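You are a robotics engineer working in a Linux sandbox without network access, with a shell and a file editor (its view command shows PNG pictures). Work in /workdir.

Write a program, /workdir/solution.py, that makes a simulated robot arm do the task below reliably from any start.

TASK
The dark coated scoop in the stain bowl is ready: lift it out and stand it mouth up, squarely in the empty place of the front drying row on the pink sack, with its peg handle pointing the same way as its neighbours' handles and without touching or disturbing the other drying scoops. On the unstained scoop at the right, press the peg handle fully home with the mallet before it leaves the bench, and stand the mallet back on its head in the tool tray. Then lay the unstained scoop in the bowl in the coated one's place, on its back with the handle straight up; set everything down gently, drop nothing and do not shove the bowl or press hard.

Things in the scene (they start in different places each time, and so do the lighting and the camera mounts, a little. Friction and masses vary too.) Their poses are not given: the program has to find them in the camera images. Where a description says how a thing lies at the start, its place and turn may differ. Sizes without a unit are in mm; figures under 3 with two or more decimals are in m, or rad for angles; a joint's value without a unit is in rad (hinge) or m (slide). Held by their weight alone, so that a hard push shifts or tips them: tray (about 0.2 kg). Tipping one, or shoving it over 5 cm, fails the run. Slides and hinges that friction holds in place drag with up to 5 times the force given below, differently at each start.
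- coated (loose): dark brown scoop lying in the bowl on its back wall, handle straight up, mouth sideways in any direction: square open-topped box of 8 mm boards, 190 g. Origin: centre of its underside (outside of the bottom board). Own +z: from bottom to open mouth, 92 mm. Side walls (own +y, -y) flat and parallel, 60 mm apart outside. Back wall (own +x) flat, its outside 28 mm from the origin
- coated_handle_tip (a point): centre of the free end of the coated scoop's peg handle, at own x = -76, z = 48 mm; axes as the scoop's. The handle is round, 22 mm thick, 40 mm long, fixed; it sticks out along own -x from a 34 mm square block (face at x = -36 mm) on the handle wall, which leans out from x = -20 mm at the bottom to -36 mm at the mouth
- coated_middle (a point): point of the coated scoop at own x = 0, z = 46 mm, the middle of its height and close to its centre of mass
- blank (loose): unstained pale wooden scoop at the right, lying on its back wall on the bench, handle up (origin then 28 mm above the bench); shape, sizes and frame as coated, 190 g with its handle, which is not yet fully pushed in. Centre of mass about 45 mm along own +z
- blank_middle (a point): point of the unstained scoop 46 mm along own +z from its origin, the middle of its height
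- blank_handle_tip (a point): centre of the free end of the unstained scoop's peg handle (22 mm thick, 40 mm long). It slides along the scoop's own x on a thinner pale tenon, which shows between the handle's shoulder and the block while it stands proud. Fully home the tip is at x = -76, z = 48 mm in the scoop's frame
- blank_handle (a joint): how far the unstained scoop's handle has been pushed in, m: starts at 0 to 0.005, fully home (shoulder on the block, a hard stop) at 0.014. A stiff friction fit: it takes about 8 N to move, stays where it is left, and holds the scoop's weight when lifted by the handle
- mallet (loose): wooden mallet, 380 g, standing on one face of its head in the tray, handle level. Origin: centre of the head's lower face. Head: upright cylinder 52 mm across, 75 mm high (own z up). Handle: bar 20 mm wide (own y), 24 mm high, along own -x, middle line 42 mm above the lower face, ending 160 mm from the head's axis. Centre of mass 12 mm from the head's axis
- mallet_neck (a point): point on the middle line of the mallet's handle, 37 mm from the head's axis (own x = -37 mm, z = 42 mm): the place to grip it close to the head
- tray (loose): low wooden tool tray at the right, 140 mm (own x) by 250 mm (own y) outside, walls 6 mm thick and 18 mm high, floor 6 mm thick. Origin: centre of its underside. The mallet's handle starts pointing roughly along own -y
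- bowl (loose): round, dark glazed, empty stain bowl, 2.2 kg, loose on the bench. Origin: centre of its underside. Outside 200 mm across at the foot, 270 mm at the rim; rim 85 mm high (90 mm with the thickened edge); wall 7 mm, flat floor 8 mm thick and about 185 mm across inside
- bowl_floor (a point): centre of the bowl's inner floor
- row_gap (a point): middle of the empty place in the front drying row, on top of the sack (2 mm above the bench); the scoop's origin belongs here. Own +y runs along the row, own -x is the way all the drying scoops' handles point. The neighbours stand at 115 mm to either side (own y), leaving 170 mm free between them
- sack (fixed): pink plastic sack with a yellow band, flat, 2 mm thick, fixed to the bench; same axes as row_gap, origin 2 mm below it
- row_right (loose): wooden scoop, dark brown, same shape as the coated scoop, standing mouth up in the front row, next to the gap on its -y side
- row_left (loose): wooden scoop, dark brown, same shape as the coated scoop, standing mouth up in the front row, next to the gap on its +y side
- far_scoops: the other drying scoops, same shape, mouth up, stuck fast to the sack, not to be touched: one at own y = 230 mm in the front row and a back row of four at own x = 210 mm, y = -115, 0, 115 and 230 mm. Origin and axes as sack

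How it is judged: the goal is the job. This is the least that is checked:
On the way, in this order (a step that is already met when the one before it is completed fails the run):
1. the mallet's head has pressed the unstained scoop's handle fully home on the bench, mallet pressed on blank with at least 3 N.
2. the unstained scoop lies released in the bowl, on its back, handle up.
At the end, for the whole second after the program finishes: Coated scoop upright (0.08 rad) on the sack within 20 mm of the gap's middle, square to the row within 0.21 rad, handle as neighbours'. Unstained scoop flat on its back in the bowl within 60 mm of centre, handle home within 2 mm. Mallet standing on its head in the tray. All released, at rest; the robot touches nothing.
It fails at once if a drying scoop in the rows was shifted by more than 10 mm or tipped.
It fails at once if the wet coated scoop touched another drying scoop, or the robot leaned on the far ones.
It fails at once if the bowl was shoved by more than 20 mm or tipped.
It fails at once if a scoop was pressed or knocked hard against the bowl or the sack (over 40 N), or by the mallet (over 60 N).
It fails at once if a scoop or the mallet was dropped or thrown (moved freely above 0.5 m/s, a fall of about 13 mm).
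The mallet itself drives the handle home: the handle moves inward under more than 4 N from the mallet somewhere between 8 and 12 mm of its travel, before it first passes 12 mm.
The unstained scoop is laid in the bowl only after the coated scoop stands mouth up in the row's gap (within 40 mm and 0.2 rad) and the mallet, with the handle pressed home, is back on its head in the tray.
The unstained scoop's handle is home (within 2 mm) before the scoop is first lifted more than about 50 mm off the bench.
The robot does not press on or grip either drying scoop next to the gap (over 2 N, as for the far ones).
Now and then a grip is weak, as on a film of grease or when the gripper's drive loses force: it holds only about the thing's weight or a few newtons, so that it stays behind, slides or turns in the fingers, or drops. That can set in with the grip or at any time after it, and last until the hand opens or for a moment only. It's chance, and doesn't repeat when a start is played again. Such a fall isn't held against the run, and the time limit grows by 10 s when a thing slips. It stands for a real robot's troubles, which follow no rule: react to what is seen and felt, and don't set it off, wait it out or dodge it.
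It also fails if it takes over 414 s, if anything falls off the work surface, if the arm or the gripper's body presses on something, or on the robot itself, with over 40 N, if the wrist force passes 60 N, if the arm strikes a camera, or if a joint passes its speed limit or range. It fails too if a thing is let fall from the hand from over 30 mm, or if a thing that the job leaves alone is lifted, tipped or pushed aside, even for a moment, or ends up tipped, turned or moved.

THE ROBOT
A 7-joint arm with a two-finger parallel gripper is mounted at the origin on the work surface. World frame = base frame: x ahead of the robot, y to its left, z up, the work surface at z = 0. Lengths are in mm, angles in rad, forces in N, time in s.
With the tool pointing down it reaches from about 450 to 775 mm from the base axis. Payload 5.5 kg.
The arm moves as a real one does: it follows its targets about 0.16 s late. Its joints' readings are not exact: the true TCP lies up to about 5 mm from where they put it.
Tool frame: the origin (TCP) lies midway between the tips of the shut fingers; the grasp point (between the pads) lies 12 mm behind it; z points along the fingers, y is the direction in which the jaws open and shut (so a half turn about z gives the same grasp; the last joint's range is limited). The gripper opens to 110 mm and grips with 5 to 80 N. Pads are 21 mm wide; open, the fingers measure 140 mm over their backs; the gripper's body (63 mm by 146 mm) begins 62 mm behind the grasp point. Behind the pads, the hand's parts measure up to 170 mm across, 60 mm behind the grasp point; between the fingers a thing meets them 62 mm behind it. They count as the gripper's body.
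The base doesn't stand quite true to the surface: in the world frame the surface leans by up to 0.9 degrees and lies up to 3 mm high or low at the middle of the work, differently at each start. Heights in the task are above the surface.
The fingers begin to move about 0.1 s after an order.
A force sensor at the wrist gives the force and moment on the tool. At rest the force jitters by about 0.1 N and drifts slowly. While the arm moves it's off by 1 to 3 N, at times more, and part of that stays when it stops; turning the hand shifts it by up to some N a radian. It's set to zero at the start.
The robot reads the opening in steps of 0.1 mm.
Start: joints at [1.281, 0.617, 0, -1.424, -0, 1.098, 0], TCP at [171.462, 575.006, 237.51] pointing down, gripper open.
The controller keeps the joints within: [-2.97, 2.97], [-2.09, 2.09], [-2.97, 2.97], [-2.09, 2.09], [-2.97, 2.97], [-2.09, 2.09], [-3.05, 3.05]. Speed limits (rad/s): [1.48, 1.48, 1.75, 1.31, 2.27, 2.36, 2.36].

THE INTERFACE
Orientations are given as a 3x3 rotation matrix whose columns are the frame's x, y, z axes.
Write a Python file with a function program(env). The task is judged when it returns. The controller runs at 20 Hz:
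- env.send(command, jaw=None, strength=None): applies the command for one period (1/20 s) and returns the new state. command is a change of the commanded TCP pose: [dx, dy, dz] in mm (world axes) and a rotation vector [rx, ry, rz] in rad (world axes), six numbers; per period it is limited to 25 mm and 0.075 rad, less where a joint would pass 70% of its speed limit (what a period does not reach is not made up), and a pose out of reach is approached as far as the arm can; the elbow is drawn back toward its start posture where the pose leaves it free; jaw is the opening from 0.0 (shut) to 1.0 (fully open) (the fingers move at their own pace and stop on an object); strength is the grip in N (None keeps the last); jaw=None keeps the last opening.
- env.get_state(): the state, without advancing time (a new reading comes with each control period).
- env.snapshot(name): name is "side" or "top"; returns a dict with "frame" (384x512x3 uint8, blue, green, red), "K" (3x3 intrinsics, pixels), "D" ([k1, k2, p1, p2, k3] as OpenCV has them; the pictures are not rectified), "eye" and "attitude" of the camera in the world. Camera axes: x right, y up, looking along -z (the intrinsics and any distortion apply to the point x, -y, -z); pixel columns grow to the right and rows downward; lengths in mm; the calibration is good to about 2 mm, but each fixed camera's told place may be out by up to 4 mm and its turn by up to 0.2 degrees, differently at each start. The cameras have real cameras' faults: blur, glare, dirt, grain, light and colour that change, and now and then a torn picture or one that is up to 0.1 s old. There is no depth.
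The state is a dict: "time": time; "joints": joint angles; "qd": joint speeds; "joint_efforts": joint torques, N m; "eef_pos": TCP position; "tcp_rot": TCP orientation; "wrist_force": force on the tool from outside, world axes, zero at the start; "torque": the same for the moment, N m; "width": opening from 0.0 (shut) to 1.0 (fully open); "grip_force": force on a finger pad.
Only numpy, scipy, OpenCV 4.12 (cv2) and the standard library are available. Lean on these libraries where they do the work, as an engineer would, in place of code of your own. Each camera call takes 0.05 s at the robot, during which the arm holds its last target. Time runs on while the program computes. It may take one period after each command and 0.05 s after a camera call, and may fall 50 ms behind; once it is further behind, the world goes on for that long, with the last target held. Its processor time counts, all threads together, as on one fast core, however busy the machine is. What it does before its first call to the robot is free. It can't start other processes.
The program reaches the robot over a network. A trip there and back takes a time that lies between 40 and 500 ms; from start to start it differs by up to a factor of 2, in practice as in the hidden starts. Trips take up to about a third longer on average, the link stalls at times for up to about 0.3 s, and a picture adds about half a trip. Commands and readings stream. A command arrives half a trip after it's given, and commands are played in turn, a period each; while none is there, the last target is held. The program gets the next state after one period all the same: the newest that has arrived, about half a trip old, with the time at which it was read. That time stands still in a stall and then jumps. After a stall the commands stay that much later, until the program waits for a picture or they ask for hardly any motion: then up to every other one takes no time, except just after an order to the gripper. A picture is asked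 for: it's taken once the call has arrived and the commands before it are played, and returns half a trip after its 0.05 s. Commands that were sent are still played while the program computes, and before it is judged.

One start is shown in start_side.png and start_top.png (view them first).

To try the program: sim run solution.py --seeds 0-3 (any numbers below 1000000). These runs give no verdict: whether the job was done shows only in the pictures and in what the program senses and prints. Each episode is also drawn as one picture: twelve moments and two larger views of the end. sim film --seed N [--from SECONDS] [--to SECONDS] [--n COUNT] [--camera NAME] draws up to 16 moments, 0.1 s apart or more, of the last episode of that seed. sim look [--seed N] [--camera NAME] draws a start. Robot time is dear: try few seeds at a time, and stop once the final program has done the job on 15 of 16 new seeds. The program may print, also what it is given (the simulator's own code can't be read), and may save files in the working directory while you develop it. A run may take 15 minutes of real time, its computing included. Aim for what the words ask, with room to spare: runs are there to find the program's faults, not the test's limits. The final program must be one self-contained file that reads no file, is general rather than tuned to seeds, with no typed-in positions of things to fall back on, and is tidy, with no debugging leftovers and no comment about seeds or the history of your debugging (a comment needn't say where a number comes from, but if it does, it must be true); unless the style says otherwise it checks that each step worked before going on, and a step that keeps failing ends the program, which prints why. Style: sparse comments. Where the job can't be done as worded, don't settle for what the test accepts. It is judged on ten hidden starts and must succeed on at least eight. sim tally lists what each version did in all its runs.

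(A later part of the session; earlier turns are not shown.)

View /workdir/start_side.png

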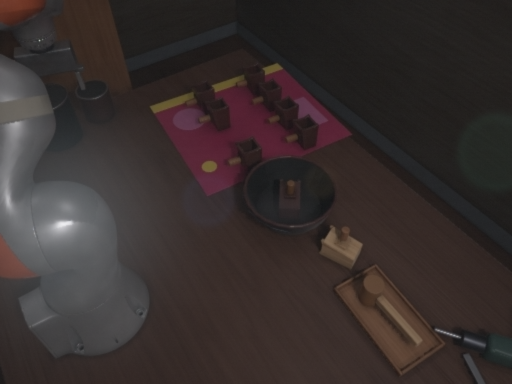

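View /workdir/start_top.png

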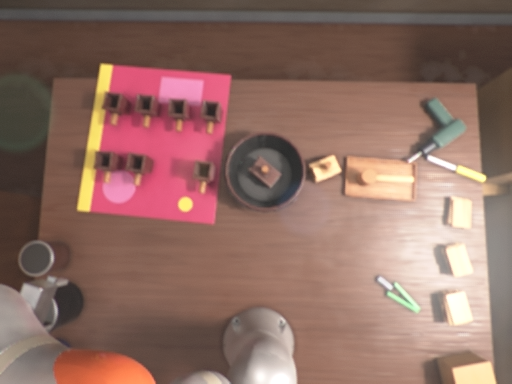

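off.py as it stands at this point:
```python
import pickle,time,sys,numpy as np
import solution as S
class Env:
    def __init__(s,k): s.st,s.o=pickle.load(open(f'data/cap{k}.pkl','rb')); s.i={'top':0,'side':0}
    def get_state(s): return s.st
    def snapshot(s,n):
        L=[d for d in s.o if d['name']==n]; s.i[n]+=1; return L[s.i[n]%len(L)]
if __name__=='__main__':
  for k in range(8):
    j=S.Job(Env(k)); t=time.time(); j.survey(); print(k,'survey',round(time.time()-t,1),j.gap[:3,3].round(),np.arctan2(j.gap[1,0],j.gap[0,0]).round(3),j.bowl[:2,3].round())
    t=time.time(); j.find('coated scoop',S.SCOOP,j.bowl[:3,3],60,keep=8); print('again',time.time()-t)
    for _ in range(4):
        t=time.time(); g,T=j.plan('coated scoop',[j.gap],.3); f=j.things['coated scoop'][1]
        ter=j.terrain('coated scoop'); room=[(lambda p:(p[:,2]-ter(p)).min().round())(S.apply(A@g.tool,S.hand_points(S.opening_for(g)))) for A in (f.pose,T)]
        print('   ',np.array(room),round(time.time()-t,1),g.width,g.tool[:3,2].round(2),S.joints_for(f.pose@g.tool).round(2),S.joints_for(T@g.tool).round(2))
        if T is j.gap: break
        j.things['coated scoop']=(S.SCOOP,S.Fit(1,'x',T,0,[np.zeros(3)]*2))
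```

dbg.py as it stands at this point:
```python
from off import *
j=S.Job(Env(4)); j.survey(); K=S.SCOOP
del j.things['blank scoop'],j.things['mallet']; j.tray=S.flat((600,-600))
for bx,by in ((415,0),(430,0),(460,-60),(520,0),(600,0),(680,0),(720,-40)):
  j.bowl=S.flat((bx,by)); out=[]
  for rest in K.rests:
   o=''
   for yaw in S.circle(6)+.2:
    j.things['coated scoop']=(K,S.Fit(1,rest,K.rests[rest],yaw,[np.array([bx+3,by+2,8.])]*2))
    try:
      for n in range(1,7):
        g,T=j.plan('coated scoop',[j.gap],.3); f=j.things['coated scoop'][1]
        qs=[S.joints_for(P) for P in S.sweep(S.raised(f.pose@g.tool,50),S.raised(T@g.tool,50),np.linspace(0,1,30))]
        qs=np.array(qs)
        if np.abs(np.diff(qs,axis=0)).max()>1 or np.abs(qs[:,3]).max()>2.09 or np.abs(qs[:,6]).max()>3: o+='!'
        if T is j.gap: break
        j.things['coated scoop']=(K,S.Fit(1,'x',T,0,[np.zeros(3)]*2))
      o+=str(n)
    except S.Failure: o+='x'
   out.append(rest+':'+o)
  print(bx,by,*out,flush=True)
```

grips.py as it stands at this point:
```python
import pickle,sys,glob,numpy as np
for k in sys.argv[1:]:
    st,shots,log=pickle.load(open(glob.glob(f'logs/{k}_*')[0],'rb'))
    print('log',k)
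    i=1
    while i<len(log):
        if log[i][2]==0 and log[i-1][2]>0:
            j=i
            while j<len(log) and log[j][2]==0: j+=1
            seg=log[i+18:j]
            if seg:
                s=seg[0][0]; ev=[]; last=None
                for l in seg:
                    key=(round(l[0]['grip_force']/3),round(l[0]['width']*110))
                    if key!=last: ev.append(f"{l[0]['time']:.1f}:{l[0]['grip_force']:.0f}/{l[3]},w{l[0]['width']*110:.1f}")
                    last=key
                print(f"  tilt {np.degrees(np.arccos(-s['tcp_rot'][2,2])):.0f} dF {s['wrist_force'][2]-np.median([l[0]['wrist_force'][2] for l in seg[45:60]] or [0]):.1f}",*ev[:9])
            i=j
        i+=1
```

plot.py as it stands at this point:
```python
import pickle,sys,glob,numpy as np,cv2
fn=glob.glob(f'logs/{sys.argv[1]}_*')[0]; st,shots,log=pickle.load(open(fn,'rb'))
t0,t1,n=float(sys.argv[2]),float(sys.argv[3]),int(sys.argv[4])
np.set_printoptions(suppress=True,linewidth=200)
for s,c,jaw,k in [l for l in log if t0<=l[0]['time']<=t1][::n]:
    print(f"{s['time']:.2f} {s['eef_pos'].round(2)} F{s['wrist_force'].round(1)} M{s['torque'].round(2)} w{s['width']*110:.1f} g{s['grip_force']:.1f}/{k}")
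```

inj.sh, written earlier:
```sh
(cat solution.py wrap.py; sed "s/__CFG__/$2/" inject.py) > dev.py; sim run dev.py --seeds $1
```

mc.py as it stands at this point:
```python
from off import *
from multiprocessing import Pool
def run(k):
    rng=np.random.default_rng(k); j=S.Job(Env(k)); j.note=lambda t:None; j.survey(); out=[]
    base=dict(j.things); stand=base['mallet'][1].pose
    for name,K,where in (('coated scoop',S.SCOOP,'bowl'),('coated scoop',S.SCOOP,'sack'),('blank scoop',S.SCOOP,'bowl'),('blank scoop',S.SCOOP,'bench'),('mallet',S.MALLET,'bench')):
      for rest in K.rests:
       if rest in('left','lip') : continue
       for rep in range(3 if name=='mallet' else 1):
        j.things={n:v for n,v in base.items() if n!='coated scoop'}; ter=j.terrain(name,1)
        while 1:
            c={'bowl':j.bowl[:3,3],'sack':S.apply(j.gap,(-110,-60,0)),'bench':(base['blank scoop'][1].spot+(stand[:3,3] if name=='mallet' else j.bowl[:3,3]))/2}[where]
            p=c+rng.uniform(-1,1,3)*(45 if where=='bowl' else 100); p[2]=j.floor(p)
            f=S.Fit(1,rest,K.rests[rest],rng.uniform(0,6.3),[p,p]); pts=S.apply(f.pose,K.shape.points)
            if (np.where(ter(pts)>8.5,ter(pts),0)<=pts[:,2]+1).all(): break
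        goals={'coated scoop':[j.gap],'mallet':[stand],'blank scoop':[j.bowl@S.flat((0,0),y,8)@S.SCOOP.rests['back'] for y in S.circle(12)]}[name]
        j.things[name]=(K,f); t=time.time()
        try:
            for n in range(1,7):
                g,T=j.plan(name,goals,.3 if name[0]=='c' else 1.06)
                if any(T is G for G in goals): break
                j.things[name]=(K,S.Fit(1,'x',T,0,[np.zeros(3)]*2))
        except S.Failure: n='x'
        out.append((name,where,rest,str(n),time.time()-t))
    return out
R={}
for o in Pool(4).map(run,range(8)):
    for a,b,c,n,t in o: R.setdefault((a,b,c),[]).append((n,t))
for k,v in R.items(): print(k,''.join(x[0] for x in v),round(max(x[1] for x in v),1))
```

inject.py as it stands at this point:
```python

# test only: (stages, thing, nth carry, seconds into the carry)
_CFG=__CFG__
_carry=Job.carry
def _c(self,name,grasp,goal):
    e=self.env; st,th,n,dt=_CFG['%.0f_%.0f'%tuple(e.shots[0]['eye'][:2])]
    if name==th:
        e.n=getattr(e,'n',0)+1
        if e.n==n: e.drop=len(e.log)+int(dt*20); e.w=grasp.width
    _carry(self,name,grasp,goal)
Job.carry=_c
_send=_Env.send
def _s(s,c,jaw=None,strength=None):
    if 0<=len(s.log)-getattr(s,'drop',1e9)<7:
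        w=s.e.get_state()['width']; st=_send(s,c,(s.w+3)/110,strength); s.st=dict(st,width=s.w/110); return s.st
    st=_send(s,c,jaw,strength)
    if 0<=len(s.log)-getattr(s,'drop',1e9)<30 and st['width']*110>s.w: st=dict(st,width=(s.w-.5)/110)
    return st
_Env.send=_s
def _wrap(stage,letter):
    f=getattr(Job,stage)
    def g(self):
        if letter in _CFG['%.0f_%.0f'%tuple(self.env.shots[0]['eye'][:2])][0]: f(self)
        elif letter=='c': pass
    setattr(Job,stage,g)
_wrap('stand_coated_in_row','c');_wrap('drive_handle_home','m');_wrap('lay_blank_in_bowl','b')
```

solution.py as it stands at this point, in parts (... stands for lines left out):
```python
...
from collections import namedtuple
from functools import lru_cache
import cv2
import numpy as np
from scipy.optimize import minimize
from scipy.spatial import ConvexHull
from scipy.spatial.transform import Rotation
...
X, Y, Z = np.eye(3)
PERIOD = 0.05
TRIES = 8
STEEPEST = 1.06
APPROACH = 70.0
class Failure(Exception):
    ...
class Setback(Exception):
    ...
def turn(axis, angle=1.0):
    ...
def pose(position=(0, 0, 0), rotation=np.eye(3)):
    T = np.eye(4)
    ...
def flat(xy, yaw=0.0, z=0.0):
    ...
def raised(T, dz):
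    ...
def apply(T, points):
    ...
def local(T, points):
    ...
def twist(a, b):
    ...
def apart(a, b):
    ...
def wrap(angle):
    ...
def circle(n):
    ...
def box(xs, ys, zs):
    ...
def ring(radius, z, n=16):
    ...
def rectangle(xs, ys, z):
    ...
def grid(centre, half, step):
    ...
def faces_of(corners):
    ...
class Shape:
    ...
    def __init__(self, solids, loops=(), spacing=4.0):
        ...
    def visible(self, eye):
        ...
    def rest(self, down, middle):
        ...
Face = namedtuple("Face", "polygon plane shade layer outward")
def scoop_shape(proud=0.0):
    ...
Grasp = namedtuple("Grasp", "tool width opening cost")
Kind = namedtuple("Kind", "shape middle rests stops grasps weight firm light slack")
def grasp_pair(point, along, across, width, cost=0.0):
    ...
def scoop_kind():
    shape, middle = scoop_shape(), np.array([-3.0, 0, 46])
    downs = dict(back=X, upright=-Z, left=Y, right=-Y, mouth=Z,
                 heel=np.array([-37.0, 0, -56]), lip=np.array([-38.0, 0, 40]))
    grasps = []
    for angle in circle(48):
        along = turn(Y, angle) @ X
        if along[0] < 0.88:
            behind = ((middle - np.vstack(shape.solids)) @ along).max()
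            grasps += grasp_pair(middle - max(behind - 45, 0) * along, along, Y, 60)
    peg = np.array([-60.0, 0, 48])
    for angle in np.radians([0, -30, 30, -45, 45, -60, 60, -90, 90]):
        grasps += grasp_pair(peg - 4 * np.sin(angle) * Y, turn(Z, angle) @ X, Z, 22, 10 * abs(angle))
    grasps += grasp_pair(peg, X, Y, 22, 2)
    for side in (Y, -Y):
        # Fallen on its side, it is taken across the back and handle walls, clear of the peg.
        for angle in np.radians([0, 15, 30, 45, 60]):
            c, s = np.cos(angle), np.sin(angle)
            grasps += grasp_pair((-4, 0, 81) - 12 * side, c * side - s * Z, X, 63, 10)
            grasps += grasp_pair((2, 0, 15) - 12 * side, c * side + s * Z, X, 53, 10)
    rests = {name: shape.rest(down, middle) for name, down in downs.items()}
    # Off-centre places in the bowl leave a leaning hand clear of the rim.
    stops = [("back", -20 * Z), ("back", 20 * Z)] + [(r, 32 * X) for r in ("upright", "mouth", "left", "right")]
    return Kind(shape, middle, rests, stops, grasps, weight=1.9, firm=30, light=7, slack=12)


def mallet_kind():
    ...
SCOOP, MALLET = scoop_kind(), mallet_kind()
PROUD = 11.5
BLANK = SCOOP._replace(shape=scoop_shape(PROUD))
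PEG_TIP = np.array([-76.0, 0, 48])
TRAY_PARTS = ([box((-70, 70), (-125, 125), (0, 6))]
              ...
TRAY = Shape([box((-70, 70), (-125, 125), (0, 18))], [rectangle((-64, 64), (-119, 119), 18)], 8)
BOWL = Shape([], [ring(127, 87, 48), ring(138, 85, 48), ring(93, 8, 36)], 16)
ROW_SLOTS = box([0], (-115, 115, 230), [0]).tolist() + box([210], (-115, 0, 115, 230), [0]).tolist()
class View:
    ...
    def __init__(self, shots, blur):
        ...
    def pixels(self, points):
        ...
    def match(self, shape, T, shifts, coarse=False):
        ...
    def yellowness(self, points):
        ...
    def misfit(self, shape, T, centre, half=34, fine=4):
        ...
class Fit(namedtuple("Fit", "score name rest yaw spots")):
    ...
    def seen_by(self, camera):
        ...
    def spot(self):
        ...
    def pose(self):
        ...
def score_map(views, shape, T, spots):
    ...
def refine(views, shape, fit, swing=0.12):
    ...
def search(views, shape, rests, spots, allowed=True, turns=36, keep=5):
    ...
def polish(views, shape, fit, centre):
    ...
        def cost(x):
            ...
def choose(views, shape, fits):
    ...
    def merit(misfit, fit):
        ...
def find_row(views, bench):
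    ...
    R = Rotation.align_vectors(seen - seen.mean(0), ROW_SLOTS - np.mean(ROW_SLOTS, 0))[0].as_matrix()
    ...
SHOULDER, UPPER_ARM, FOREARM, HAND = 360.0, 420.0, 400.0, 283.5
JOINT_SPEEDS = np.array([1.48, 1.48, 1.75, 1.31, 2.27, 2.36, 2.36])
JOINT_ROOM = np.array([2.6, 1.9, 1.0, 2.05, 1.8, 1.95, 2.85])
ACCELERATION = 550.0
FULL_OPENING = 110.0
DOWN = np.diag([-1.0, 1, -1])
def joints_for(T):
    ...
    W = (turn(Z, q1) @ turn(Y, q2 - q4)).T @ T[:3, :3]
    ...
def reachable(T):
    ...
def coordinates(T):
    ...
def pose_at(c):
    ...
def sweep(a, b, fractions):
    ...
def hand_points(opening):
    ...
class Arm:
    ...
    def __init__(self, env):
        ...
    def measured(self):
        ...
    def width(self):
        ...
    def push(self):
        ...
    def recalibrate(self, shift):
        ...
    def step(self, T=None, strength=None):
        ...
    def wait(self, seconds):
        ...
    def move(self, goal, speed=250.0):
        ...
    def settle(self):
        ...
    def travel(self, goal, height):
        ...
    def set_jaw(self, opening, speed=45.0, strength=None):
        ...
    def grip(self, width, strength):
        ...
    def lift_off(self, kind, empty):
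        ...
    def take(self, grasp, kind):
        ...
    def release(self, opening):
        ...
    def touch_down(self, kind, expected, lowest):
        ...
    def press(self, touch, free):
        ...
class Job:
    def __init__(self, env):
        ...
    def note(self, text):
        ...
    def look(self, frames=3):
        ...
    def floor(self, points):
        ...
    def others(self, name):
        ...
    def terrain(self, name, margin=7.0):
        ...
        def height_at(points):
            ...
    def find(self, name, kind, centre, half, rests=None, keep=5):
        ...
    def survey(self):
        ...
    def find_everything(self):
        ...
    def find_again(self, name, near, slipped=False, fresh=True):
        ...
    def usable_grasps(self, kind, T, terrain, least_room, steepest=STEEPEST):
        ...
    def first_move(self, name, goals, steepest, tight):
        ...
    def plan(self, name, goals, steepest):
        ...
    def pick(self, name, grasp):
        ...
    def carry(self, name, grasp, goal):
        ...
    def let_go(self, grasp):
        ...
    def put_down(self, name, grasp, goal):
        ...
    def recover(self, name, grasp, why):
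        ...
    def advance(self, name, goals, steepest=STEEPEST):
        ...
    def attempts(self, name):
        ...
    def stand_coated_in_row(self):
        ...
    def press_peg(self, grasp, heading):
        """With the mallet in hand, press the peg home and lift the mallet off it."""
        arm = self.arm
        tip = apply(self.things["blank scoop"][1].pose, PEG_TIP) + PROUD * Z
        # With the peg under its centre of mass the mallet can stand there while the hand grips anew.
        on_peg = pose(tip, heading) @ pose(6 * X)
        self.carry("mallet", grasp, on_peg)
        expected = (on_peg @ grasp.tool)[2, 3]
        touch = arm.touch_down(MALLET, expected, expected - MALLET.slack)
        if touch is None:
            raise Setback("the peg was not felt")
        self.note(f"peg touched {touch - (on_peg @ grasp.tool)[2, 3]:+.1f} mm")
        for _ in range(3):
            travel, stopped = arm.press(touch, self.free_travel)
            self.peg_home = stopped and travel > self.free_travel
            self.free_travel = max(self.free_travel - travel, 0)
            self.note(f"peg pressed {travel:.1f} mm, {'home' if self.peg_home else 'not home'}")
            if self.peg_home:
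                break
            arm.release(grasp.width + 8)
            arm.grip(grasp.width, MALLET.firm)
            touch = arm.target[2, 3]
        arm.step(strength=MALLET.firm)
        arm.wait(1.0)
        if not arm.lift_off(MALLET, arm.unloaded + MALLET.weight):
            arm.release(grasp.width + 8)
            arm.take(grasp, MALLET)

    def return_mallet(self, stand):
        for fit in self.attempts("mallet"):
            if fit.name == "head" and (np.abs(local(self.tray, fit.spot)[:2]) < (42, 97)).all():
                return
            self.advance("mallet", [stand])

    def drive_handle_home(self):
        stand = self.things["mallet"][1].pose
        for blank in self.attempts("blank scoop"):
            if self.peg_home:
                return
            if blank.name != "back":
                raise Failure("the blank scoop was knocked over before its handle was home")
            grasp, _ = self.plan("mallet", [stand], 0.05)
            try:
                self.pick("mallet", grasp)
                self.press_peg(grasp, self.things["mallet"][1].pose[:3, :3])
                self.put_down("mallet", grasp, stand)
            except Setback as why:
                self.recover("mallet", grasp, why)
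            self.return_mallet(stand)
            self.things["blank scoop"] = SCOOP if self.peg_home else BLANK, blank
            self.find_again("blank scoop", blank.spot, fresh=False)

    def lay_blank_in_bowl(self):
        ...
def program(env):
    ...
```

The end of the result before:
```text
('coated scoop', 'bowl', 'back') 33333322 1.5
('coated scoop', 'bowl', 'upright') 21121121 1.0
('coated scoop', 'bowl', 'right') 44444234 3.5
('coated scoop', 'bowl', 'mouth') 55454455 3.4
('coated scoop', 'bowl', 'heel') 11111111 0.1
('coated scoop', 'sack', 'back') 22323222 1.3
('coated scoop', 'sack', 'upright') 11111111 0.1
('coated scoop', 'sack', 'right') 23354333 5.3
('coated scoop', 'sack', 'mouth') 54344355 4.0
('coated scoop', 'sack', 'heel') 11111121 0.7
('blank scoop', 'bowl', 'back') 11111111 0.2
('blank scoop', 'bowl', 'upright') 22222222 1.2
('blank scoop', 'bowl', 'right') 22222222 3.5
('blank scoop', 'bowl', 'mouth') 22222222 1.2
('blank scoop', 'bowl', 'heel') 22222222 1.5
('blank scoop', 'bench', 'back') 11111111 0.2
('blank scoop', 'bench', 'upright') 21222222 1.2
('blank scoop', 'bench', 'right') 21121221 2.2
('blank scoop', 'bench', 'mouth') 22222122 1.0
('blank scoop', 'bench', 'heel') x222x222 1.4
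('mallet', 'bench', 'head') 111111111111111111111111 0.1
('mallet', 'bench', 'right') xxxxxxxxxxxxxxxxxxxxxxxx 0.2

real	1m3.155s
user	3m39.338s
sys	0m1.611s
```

```bash
cd /workdir; cat > dbg.py <<'E'
from off import *
j=S.Job(Env(0)); j.survey(); K=S.MALLET; ter=j.terrain('mallet',5); stand=j.things['mallet'][1].pose
for lab,T in [('stand',stand)]+[(r,S.flat((450,-400),y)@K.rests[r]) for r in ('left','right') for y in (0,1.5)]:
  for g in K.grasps[-4:]:
    tool=T@g.tool;p=S.apply(tool,S.hand_points(72)); r=p[:,2]-ter(p); q=S.joints_for(tool)
    print(lab,tool[2,:3].round(2),r.min().round(),S.hand_points(72)[r.argmin()],None if q is None else q.round(2))
E
OMP_NUM_THREADS=1 python3 dbg.py
```

```text
   0.0 s  coated scoop: back at [563.   7.], turned -1.92, match 0.65
   0.0 s  mallet: head at [ 552. -368.], turned 1.38, match 0.93
   0.0 s  blank scoop: back at [ 540. -192.], turned -0.44, match 0.75
stand [ 0.71  0.   -0.71] 48.0 [-11.  51.   0.] None
stand [-0.71  0.   -0.71] 48.0 [ 11. -51.   0.] None
stand [-0.71  0.   -0.71] 48.0 [11. 51.  0.] [-0.74  0.86  0.   -1.84  2.15  0.46 -2.61]
stand [ 0.71  0.   -0.71] 48.0 [-11. -51.   0.] [-0.74  0.86  0.   -1.84  2.15  0.46  0.53]
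left [-0.7  0.1 -0.7] -2.0 [11. 36.  0.] [-0.4   0.94  0.   -1.94 -1.91  0.67  2.93]
left [ 0.7 -0.1 -0.7] -2.0 [-11. -36.   0.] [-0.4   0.94  0.   -1.94 -1.91  0.67 -0.21]
left [-0.7  0.1  0.7] -247.0 [  32.5          56.29165125 -280.        ] [-0.36  1.9   0.   -1.04 -2.1   2.26  3.04]
left [ 0.7 -0.1  0.7] -247.0 [ -32.5         -56.29165125 -280.        ] [-0.36  1.9   0.   -1.04 -2.1   2.26 -0.1 ]
left [-0.7  0.1 -0.7] 8.0 [ 11. -51.   0.] [-1.09  0.97  0.   -1.83  1.56  0.73 -2.51]
left [ 0.7 -0.1 -0.7] 8.0 [-11.  51.   0.] [-1.09  0.97  0.   -1.83  1.56  0.73  0.63]
left [-0.7  0.1  0.7] -211.0 [  65.    0. -280.] [-1.06  1.89  0.   -1.14  2.24  2.28 -2.87]
left [ 0.7 -0.1  0.7] -211.0 [-6.50000000e+01  7.96020419e-15 -2.80000000e+02] [-1.06  1.89  0.   -1.14  2.24  2.28  0.27]
right [0.7 0.1 0.7] -211.0 [-6.50000000e+01  7.96020419e-15 -2.80000000e+02] None
right [-0.7 -0.1  0.7] -211.0 [  65.    0. -280.] None
right [ 0.7  0.1 -0.7] -2.0 [-11.  36.   0.] [-0.99  1.38  0.   -0.76  0.52  1.61  0.49]
right [-0.7 -0.1 -0.7] -2.0 [ 11. -36.   0.] [-0.99  1.38  0.   -0.76  0.52  1.61 -2.65]
right [0.7 0.1 0.7] -211.0 [-6.50000000e+01  7.96020419e-15 -2.80000000e+02] None
right [-0.7 -0.1  0.7] -211.0 [  65.    0. -280.] None
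right [ 0.7  0.1 -0.7] -10.0 [-11. -51.   0.] None
right [-0.7 -0.1 -0.7] -10.0 [11. 51.  0.] None
```

```bash
cd /workdir; python3 - <<'E'
s=open('solution.py').read()
def rep(a,b):
    global s
    assert s.count(a)==1,(s.count(a),a); s=s.replace(a,b)
def between(a,b,new):
    global s
    i=s.index(a); j=s.index(b,i); s=s[:i]+new+s[j:]
between("    def return_mallet","            if self.peg_home:\n                return",'''    def return_mallet(self):
        for fit in self.attempts("mallet"):
            if fit.name == "head" and (np.abs(local(self.tray, fit.spot)[:2]) < (42, 97)).all():
                return
            terrain = self.terrain("mallet")
            goals = [self.tray @ flat((0, 30), yaw, 6) for yaw in circle(16)]
            self.advance("mallet", [T for T in goals if terrain(apply(T, MALLET.shape.points)).max() < 25])

    def drive_handle_home(self):
        for blank in self.attempts("blank scoop"):
''')
rep("self.return_mallet(stand)","self.return_mallet()")
rep('''            grasp, _ = self.plan("mallet", [stand], 0.05)
''','''            stand = self.things["mallet"][1].pose
            grasp, _ = self.plan("mallet", [stand], 0.05)
''')
rep('self.press_peg(grasp, self.things["mallet"][1].pose[:3, :3])','self.press_peg(grasp, stand[:3, :3])')
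rep('''    stops = [("back", -20 * Z), ("back", 20 * Z)] + [(r, 32 * X) for r in ("upright", "mouth", "left", "right")]
''','''    stops = [("back", -20 * Z), ("back", 20 * Z), ("upright", 32 * X), ("mouth", 32 * X),
             ("left", 15 * X - 25 * Z), ("right", 15 * X - 25 * Z)]
''')
open('solution.py','w').write(s)
s=open('mc.py').read()
s=s.replace("'mallet':[stand]","'mallet':[T for T in [j.tray@S.flat((0,30),y,6) for y in S.circle(16)] if j.terrain('mallet')(S.apply(T,S.MALLET.shape.points)).max()<25]")
open('mc.py','w').write(s)
s=open('inject.py').read()
s=s.replace("if e.n==n: e.drop=len(e.log)+int(dt*20); e.w=grasp.width","if e.n==n: e.drop=len(e.log)+int(dt*20); e.w=grasp.width; e.loose='L' in st")
s=s.replace("def _s(s,c,jaw=None,strength=None):\n","""def _s(s,c,jaw=None,strength=None):
    if getattr(s,'loose',0) and len(s.log)>=s.drop:
        if jaw>0: s.loose=0; s.drop=1e9
        else: return dict(_send(s,c,(s.w+.5)/110,strength),width=(s.w-.8)/110,grip_force=float(s.strength))
""")
open('inject.py','w').write(s)
E
OMP_NUM_THREADS=1 python3 mc.py;  sh inj.sh 4-7 "{'376_-2':('mL','mallet',1,17),'352_-13':('m','mallet',2,1.3),'357_4':('cb','blank scoop',1,3.0),'325_-11':('c','coated scoop',3,4.5)}"
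```

```text
('coated scoop', 'bowl', 'back') 33333322 2.3
('coated scoop', 'bowl', 'upright') 21121121 1.1
('coated scoop', 'bowl', 'right') xxxxx23x 3.0
('coated scoop', 'bowl', 'mouth') 55454455 4.8
('coated scoop', 'bowl', 'heel') 11111111 0.1
('coated scoop', 'sack', 'back') 22323222 2.6
('coated scoop', 'sack', 'upright') 11111111 0.1
('coated scoop', 'sack', 'right') 2335x333 4.3
('coated scoop', 'sack', 'mouth') 54344355 4.2
('coated scoop', 'sack', 'heel') 11111121 1.1
('blank scoop', 'bowl', 'back') 11111111 0.2
('blank scoop', 'bowl', 'upright') 22222222 1.3
('blank scoop', 'bowl', 'right') x2xxxxxx 2.6
('blank scoop', 'bowl', 'mouth') 22222222 1.4
('blank scoop', 'bowl', 'heel') 22222222 2.6
('blank scoop', 'bench', 'back') 11111111 0.2
('blank scoop', 'bench', 'upright') 21222222 1.3
('blank scoop', 'bench', 'right') x11212x1 2.6
('blank scoop', 'bench', 'mouth') 22222122 1.3
('blank scoop', 'bench', 'heel') x222x222 1.8
('mallet', 'bench', 'head') 111111111111111111111111 0.3
('mallet', 'bench', 'right') xxxxxxx11xxxxxxxxxxxxxxx 0.4
seed 4: ran (92.02 s, 5.45 s of it while the program computed)
  peaks (forces smoothed over 0.04 s; joint_speed as a share of its limit): {'wrist_N': 24.46, 'joint_speed': 0.42}
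  printed:
       6.3 s  coated scoop: back at [431.  16.], turned -2.44, match 0.66
       6.4 s  mallet: head at [ 660. -181.], turned 1.72, match 0.93
       7.9 s  blank scoop: back at [ 475. -224.], turned -1.60, match 0.64
      33.4 s  peg touched +1.7 mm
      41.7 s  peg pressed 8.8 mm, not home
    press 12.227505421956252 3.7019484328039596 23.17386725589702
      60.5 s  peg pressed 3.7 mm, home
      76.3 s  touched -0.5 mm, 26.6 N
      89.4 s  mallet: head at [ 660. -181.], turned 1.71, match 0.90
      89.4 s  err [ 0.   0.1 -0. ] offset [0. 0. 0.]
      90.5 s  blank scoop: back at [ 475. -225.], turned -1.61, match 0.61
      90.5 s  done
    /workdir/logs/14_376_-2.pkl
seed 5: ran (84.76 s, 6.05 s of it while the program computed)
  peaks (forces smoothed over 0.04 s; joint_speed as a share of its limit): {'wrist_N': 20.42, 'joint_speed': 0.39}
  printed:
       9.0 s  coated scoop: back at [650. -21.], turned -0.59, match 0.75
       9.1 s  mallet: head at [ 512. -387.], turned 1.90, match 0.83
      10.7 s  blank scoop: back at [ 362. -368.], turned -0.41, match 0.71
      35.8 s  peg touched +10.6 mm
    press 12.275313324939374 14.33196856323167 23.716877289623323
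      60.7 s  peg pressed 14.3 mm, home
      67.0 s  mallet: it slipped in the fingers
      82.9 s  mallet: right at [ 540. -370.], turned 1.72, match 0.84
      83.2 s  stopped: there is no way to take hold of the mallet as it lies
    /workdir/logs/13_352_-13.pkl
seed 6: ran (210.77 s, 14.27 s of it while the program computed)
  peaks (forces smoothed over 0.04 s; joint_speed as a share of its limit): {'wrist_N': 16.19, 'joint_speed': 0.52}
  printed:
      10.1 s  coated scoop: back at [576. -30.], turned -2.60, match 0.52
      10.3 s  mallet: head at [ 620. -327.], turned 1.04, match 0.80
      11.7 s  blank scoop: back at [ 467. -333.], turned -2.77, match 0.63
      36.1 s  touched +0.1 mm, 17.8 N
      50.4 s  coated scoop: back at [596. -12.], turned -2.37, match 0.48
      50.4 s  err [5.3 3.1 0. ] offset [2.9 2.9 0. ]
      80.4 s  touched +2.1 mm, 17.2 N
      94.3 s  coated scoop: upright at [576. -58.], turned -1.55, match 0.56
      94.3 s  err [-0.4  2.7  0. ] offset [2.7 2.9 0. ]
     123.7 s  touched +1.5 mm, 18.0 N
     136.2 s  coated scoop: upright at [574. 338.], turned -0.04, match 0.44
     136.2 s  err [1.6 4.2 0. ] offset [2.7 5.9 0. ]
     136.2 s  the coated scoop stands 4 mm from the gap's middle
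     156.4 s  blank scoop: it slipped in the fingers
     171.0 s  blank scoop: back at [585. -54.], turned -2.67, match 0.61
     194.8 s  touched +0.7 mm, 13.8 N
     209.1 s  blank scoop: back at [577. -28.], turned -2.62, match 0.61
     209.1 s  err [0.4 0.6 0. ] offset [3.1 6.1 0. ]
     209.1 s  done
    /workdir/logs/16_357_4.pkl
seed 7: ran (162.59 s, 12.72 s of it while the program computed)
  peaks (forces smoothed over 0.04 s; joint_speed as a share of its limit): {'wrist_N': 15.26, 'joint_speed': 0.47}
  printed:
       8.4 s  coated scoop: back at [605. -35.], turned 2.99, match 0.65
       8.6 s  mallet: head at [ 609. -287.], turned 1.41, match 0.86
      10.2 s  blank scoop: back at [ 427. -267.], turned 0.76, match 0.74
      34.2 s  touched +2.9 mm, 16.4 N
      48.4 s  coated scoop: back at [620. -48.], turned 2.34, match 0.63
      48.4 s  err [-3.5  1.2  0. ] offset [-1.7  1.7  0. ]
      78.2 s  touched +4.9 mm, 16.4 N
      92.7 s  coated scoop: upright at [620.  -7.], turned 1.32, match 0.61
      92.7 s  err [ 2.4 -2.7  0. ] offset [0.4 1.1 0. ]
     112.5 s  coated scoop: it slipped in the fingers
     127.0 s  coated scoop: upright at [442. 381.], turned 0.22, match 0.57
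     148.8 s  touched +0.8 mm, 16.5 N
     160.8 s  coated scoop: upright at [575. 374.], turned -0.07, match 0.51
     160.8 s  err [0.5 6.5 0. ] offset [0.8 5.6 0. ]
     160.8 s  the coated scoop stands 7 mm from the gap's middle
     160.8 s  done
    /workdir/logs/15_325_-11.pkl
seed 4 drawn, picture: /workdir/pics/film_27_4.png
seed 5 drawn, picture: /workdir/pics/film_27_5.png
seed 6 drawn, picture: /workdir/pics/film_27_6.png
seed 7 drawn, picture: /workdir/pics/film_27_7.png
4 run
```

```bash
cd /workdir; python3 grips.py 9 10 11 12 13 14 15 16 | cut -c1-170; python3 plot.py 13 19 40 10; python3 plot.py 11 31 37 5
```

View /workdir/pics/film_27_5.png

```text
log 9
  tilt 0 dF 4.1 22.2:50/50,w51.2 26.8:40/50,w51.2 26.8:50/50,w51.2
  tilt 0 dF 0.6 28.4:0/50,w1.2 28.4:0/50,w0.4
log 10
  tilt 38 dF 2.5 21.4:30/30,w59.6
  tilt 49 dF -0.0 28.6:0/30,w1.8 28.6:0/30,w1.1 28.6:0/30,w0.4 29.1:2/30,w0.4 29.2:5/30,w0.4 29.6:4/30,w0.4 29.6:1/30,w0.4
  tilt 0 dF 3.1 55.4:30/30,w59.8 66.5:7/7,w59.9
log 11
  tilt 38 dF 2.8 20.5:30/30,w59.6 29.5:7/7,w59.8
  tilt 0 dF 2.5 58.8:30/30,w59.6 69.1:7/7,w59.8
  tilt 0 dF 4.3 99.6:50/50,w51.2 107.0:10/10,w51.6 116.5:80/80,w51.1 129.8:50/50,w51.1 138.5:10/10,w51.6
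  tilt 0 dF 2.0 173.3:30/30,w21.3
  tilt 0 dF 0.3 179.8:0/30,w0.4
log 12
  tilt 38 dF 1.9 20.0:30/30,w59.6 29.7:7/7,w59.8
  tilt 0 dF 2.1 59.4:30/30,w59.6
  tilt 0 dF 0.3 66.7:0/30,w1.2 66.7:0/30,w0.4
  tilt 60 dF 2.2 87.5:30/30,w21.3 98.2:7/7,w21.6
  tilt 37 dF 1.3 127.0:30/30,w59.6 138.7:7/7,w59.8
  tilt 0 dF 2.3 167.9:30/30,w59.6 178.8:7/7,w59.8
log 13
  tilt 0 dF 3.6 24.5:50/50,w51.2 31.3:10/10,w51.6 36.3:80/80,w50.9 61.3:50/50,w51.2
  tilt 0 dF -0.1 67.2:0/50,w0.6 67.3:0/50,w0.4
log 14
  tilt 0 dF 3.8 20.0:50/50,w51.2 26.6:10/10,w51.5 26.6:10/10,w51.6 33.8:80/80,w50.9
  tilt 0 dF -8.2 43.6:50/50,w51.2 44.2:80/80,w50.9 60.9:50/50,w51.2 68.8:10/10,w51.6
log 15
  tilt 0 dF 2.4 22.0:30/30,w21.3 23.6:16/30,w21.6 23.6:30/30,w21.3 28.0:7/7,w21.6
  tilt 37 dF 2.3 60.1:30/30,w59.6 72.6:7/7,w59.8
  tilt 0 dF 2.3 103.9:30/30,w59.6 104.7:17/30,w59.6 104.7:15/30,w59.6 105.0:30/30,w59.6
  tilt 0 dF -0.5 112.6:0/30,w12.5 112.7:0/30,w4.3 112.7:0/30,w1.8 112.8:0/30,w0.4
  tilt 0 dF 2.0 135.8:30/30,w59.6 142.2:7/7,w59.8
log 16
  tilt 0 dF 2.6 23.5:30/30,w21.3 29.0:7/7,w21.7
  tilt 38 dF 2.4 62.2:30/30,w59.6 73.8:7/7,w59.8
  tilt 0 dF 2.8 105.6:30/30,w59.8 117.1:7/7,w60.1
  tilt 0 dF 2.6 149.3:30/30,w21.3
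  tilt 0 dF -0.4 156.6:0/30,w0.4
  tilt 0 dF 2.4 182.2:30/30,w21.3 187.9:7/7,w21.7
19.03 [ 512.11 -387.36  223.6 ] F[ 1.2 -1.2  0.8] M[-0.09 -0.08  0.08] w84.0 g0.0/None
19.54 [ 512.13 -387.39  151.62] F[ 1.6 -1.3 -0.5] M[-0.1  -0.08  0.08] w84.0 g0.0/None
20.03 [ 512.   -387.26  110.62] F[ 1.3 -1.9 -0.1] M[-0.11 -0.06  0.08] w84.0 g0.0/None
20.54 [ 512.05 -387.3   110.  ] F[ 1.3 -1.7  0.2] M[-0.09 -0.07  0.08] w84.0 g0.0/None
21.05 [ 512.08 -387.33  107.54] F[ 1.3 -1.7  0.7] M[-0.1  -0.09  0.08] w84.0 g0.0/None
21.52 [ 512.08 -387.33   83.98] F[ 1.4 -1.8 -0. ] M[-0.1  -0.08  0.08] w84.0 g0.0/None
22.04 [ 512.04 -387.3    50.27] F[ 1.3 -1.9  0. ] M[-0.11 -0.07  0.09] w84.0 g0.0/None
22.52 [ 512.04 -387.29   40.06] F[ 1.2 -1.7  0.2] M[-0.11 -0.06  0.09] w84.0 g0.0/None
23.02 [ 512.05 -387.3    40.  ] F[ 1.3 -1.6  0.1] M[-0.1  -0.05  0.07] w84.0 g0.0/50
23.52 [ 512.05 -387.3    40.  ] F[ 1.2 -1.5  0.2] M[-0.1  -0.06  0.08] w81.6 g0.0/50
24.05 [ 512.05 -387.3    40.  ] F[ 1.1 -1.7  0.1] M[-0.11 -0.07  0.08] w58.4 g0.0/50
24.55 [ 512.01 -387.3    39.98] F[ 0.8 -1.7  0.2] M[-0.11  0.04  0.06] w51.2 g50.0/50
24.99 [ 512.01 -387.29   39.98] F[ 0.8 -1.8 -0.1] M[-0.11  0.03  0.07] w51.2 g50.0/50
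25.48 [ 511.91 -387.19   42.15] F[ 1.3 -1.5 -3.6] M[-0.03 -0.04  0.08] w51.2 g50.0/50
26.01 [ 511.95 -387.22   47.84] F[ 1.3 -1.7 -3.4] M[-0.02 -0.05  0.08] w51.2 g50.0/50
26.53 [ 511.95 -387.21   47.86] F[ 1.2 -1.6 -3.5] M[-0.03 -0.04  0.08] w51.2 g50.0/50
26.96 [ 511.94 -387.22   47.55] F[ 1.2 -1.5 -3.4] M[-0.03 -0.05  0.08] w51.2 g50.0/50
27.45 [ 511.94 -387.21   47.35] F[ 1.2 -1.5 -3.4] M[-0.03 -0.04  0.07] w51.2 g50.0/50
28.06 [ 511.92 -387.18   47.69] F[ 0.9 -1.5 -4. ] M[-0.03 -0.04  0.07] w51.2 g50.0/50
28.54 [ 511.97 -387.23   86.2 ] F[ 1.2 -1.3 -4. ] M[-0.02 -0.05  0.08] w51.2 g50.0/50
29.02 [ 512.09 -387.32  159.85] F[ 1.  -1.3 -3.1] M[-0.02 -0.04  0.08] w51.2 g50.0/50
29.56 [ 505.35 -386.86  184.25] F[ 2.5 -1.6 -3.3] M[-0.04 -0.12  0.08] w51.2 g50.0/50
29.92 [ 460.2  -383.01  184.39] F[ 1.2 -2.  -3.1] M[-0.03 -0.08  0.08] w51.2 g50.0/50
30.54 [ 370.29 -365.33  184.43] F[ 0.5 -1.1 -3.2] M[-0.02  0.03  0.09] w51.2 g50.0/50
31.02 [ 362.27 -363.01  184.39] F[ 1.5 -1.6 -3.6] M[-0.01 -0.06  0.07] w51.2 g50.0/10
31.53 [ 362.25 -363.01  184.39] F[ 1.4 -1.5 -3.6] M[-0.02 -0.06  0.07] w51.6 g10.0/10
32.02 [ 362.26 -363.02  183.79] F[ 1.4 -1.6 -3.3] M[-0.03 -0.05  0.07] w51.6 g10.0/10
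32.47 [ 362.25 -363.01  179.95] F[ 1.1 -1.5 -3.1] M[-0.04 -0.04  0.07] w51.6 g10.0/10
33.02 [ 362.25 -363.01  174.93] F[ 1.1 -1.5 -3.3] M[-0.03 -0.04  0.08] w51.6 g10.0/10
33.40 [ 362.25 -363.    171.55] F[ 1.1 -1.8 -3.3] M[-0.02 -0.05  0.08] w51.6 g10.0/10
33.94 [ 362.26 -363.01  166.68] F[ 1.3 -1.7 -3. ] M[-0.04 -0.06  0.07] w51.6 g10.0/10
34.54 [ 362.25 -363.01  161.44] F[ 1.2 -1.5 -3.3] M[-0.02 -0.06  0.07] w51.6 g10.0/10
34.97 [ 362.25 -363.    158.65] F[ 1.  -1.5 -3.3] M[-0.03 -0.04  0.08] w51.6 g10.0/10
35.53 [ 362.35 -363.11  156.41] F[-0.3  0.2  8.6] M[0.18 0.31 0.06] w51.6 g10.0/10
36.05 [ 362.36 -363.12  156.25] F[-0.5 -0.   8.6] M[0.19 0.32 0.05] w51.6 g10.0/80
36.52 [ 362.36 -363.09  156.24] F[-0.2  0.4  8.5] M[0.26 0.28 0.06] w50.9 g80.0/80
37.04 [ 362.36 -363.09  155.75] F[-0.4  0.2  8.6] M[0.26 0.31 0.06] w50.9 g80.0/80
37.51 [ 362.36 -363.09  154.7 ] F[-0.4  0.2  8.7] M[0.26 0.31 0.06] w50.9 g80.0/80
38.05 [ 362.35 -363.08  153.67] F[-0.3  0.5  8.7] M[0.28 0.3  0.06] w50.9 g80.0/80
38.48 [ 362.35 -363.08  153.18] F[-0.4  0.4  8.7] M[0.29 0.31 0.05] w50.9 g80.0/80
38.98 [ 362.35 -363.08  153.  ] F[-0.4  0.5  8.5] M[0.3  0.31 0.06] w50.9 g80.0/80
39.54 [ 362.35 -363.08  152.79] F[-0.4  0.4  8.7] M[0.28 0.31 0.05] w50.9 g80.0/80
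39.99 [ 362.35 -363.08  152.63] F[-0.4  0.3  8.7] M[0.29 0.31 0.05] w50.9 g80.0/80
31.03 [463.01 -93.37  86.4 ] F[-0.1  0.1 -2.5] M[1.54 0.43 0.02] w59.6 g7.0/7
31.32 [463.01 -93.37  83.77] F[-0.1 -0.3 -2.7] M[1.52 0.43 0.03] w59.6 g7.0/7
31.57 [463.01 -93.37  81.6 ] F[-0.1 -0.1 -2.7] M[1.54 0.43 0.03] w59.6 g7.0/7
31.83 [463.01 -93.37  79.2 ] F[-0.1 -0.1 -3. ] M[1.52 0.42 0.01] w59.6 g7.0/7
32.08 [463.01 -93.37  77.02] F[-0.1  0.1 -2.9] M[1.52 0.42 0.03] w59.6 g7.0/7
32.33 [463.   -93.37  74.77] F[-0.2 -0.2 -3.1] M[1.53 0.42 0.02] w59.6 g7.0/7
32.58 [463.01 -93.37  72.48] F[-0.2 -0.3 -3. ] M[1.52 0.43 0.02] w59.6 g7.0/7
32.82 [463.01 -93.37  70.65] F[-0.1 -0.1 -2.7] M[1.52 0.43 0.03] w59.6 g7.0/7
33.07 [463.   -93.37  69.03] F[-0.   0.1 -2.6] M[1.52 0.43 0.03] w59.6 g7.0/7
33.30 [463.   -93.37  67.76] F[ 0.   0.1 -2.7] M[1.51 0.41 0.02] w59.6 g7.0/7
33.56 [463.   -93.37  66.6 ] F[-0.2 -0.3 -2.7] M[1.53 0.42 0.01] w59.6 g7.0/7
33.83 [463.   -93.37  65.59] F[-0.1  0.  -2.8] M[1.52 0.42 0.03] w59.6 g7.0/7
34.02 [463.   -93.37  64.99] F[-0.2 -0.1 -2.7] M[1.53 0.42 0.03] w59.6 g7.0/7
34.32 [463.01 -93.46  64.25] F[-0.2  0.8  1.2] M[0.9  0.16 0.02] w59.6 g7.0/7
34.55 [463.01 -93.46  63.56] F[-0.1  0.8  1.3] M[0.9  0.15 0.03] w59.6 g7.0/7
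34.74 [463.01 -93.46  62.98] F[-0.3  0.8  1.5] M[0.87 0.14 0.03] w59.6 g7.0/7
35.02 [463.02 -93.51  62.73] F[-0.7  1.6  4.5] M[ 0.54 -0.    0.01] w59.6 g7.0/7
35.27 [463.02 -93.51  62.73] F[-0.7  1.5  4.5] M[ 0.53 -0.01  0.01] w59.6 g7.0/7
35.58 [463.02 -93.51  62.73] F[-0.7  1.6  4.5] M[ 0.53 -0.    0.01] w59.6 g7.0/7
35.83 [463.   -93.45  62.59] F[ 0.1 -0.  -0.4] M[1.14 0.32 0.02] w64.6 g0.0/7
36.02 [462.99 -93.45  62.58] F[-0.1 -0.1 -0.4] M[1.15 0.33 0.02] w72.9 g0.0/7
36.30 [462.99 -93.45  62.59] F[ 0.1  0.  -0.5] M[1.14 0.32 0.02] w85.0 g0.0/7
36.57 [462.99 -93.45  62.59] F[-0.1 -0.1 -0.3] M[1.15 0.32 0.02] w91.9 g0.0/7
36.83 [462.75 -92.5   63.36] F[-0.2 -0.8 -0.9] M[1.14 0.32 0.  ] w92.0 g0.0/7
36.95 [461.74 -88.    66.88] F[ 0.3 -0.7 -1.2] M[1.15 0.32 0.01] w92.0 g0.0/7
```

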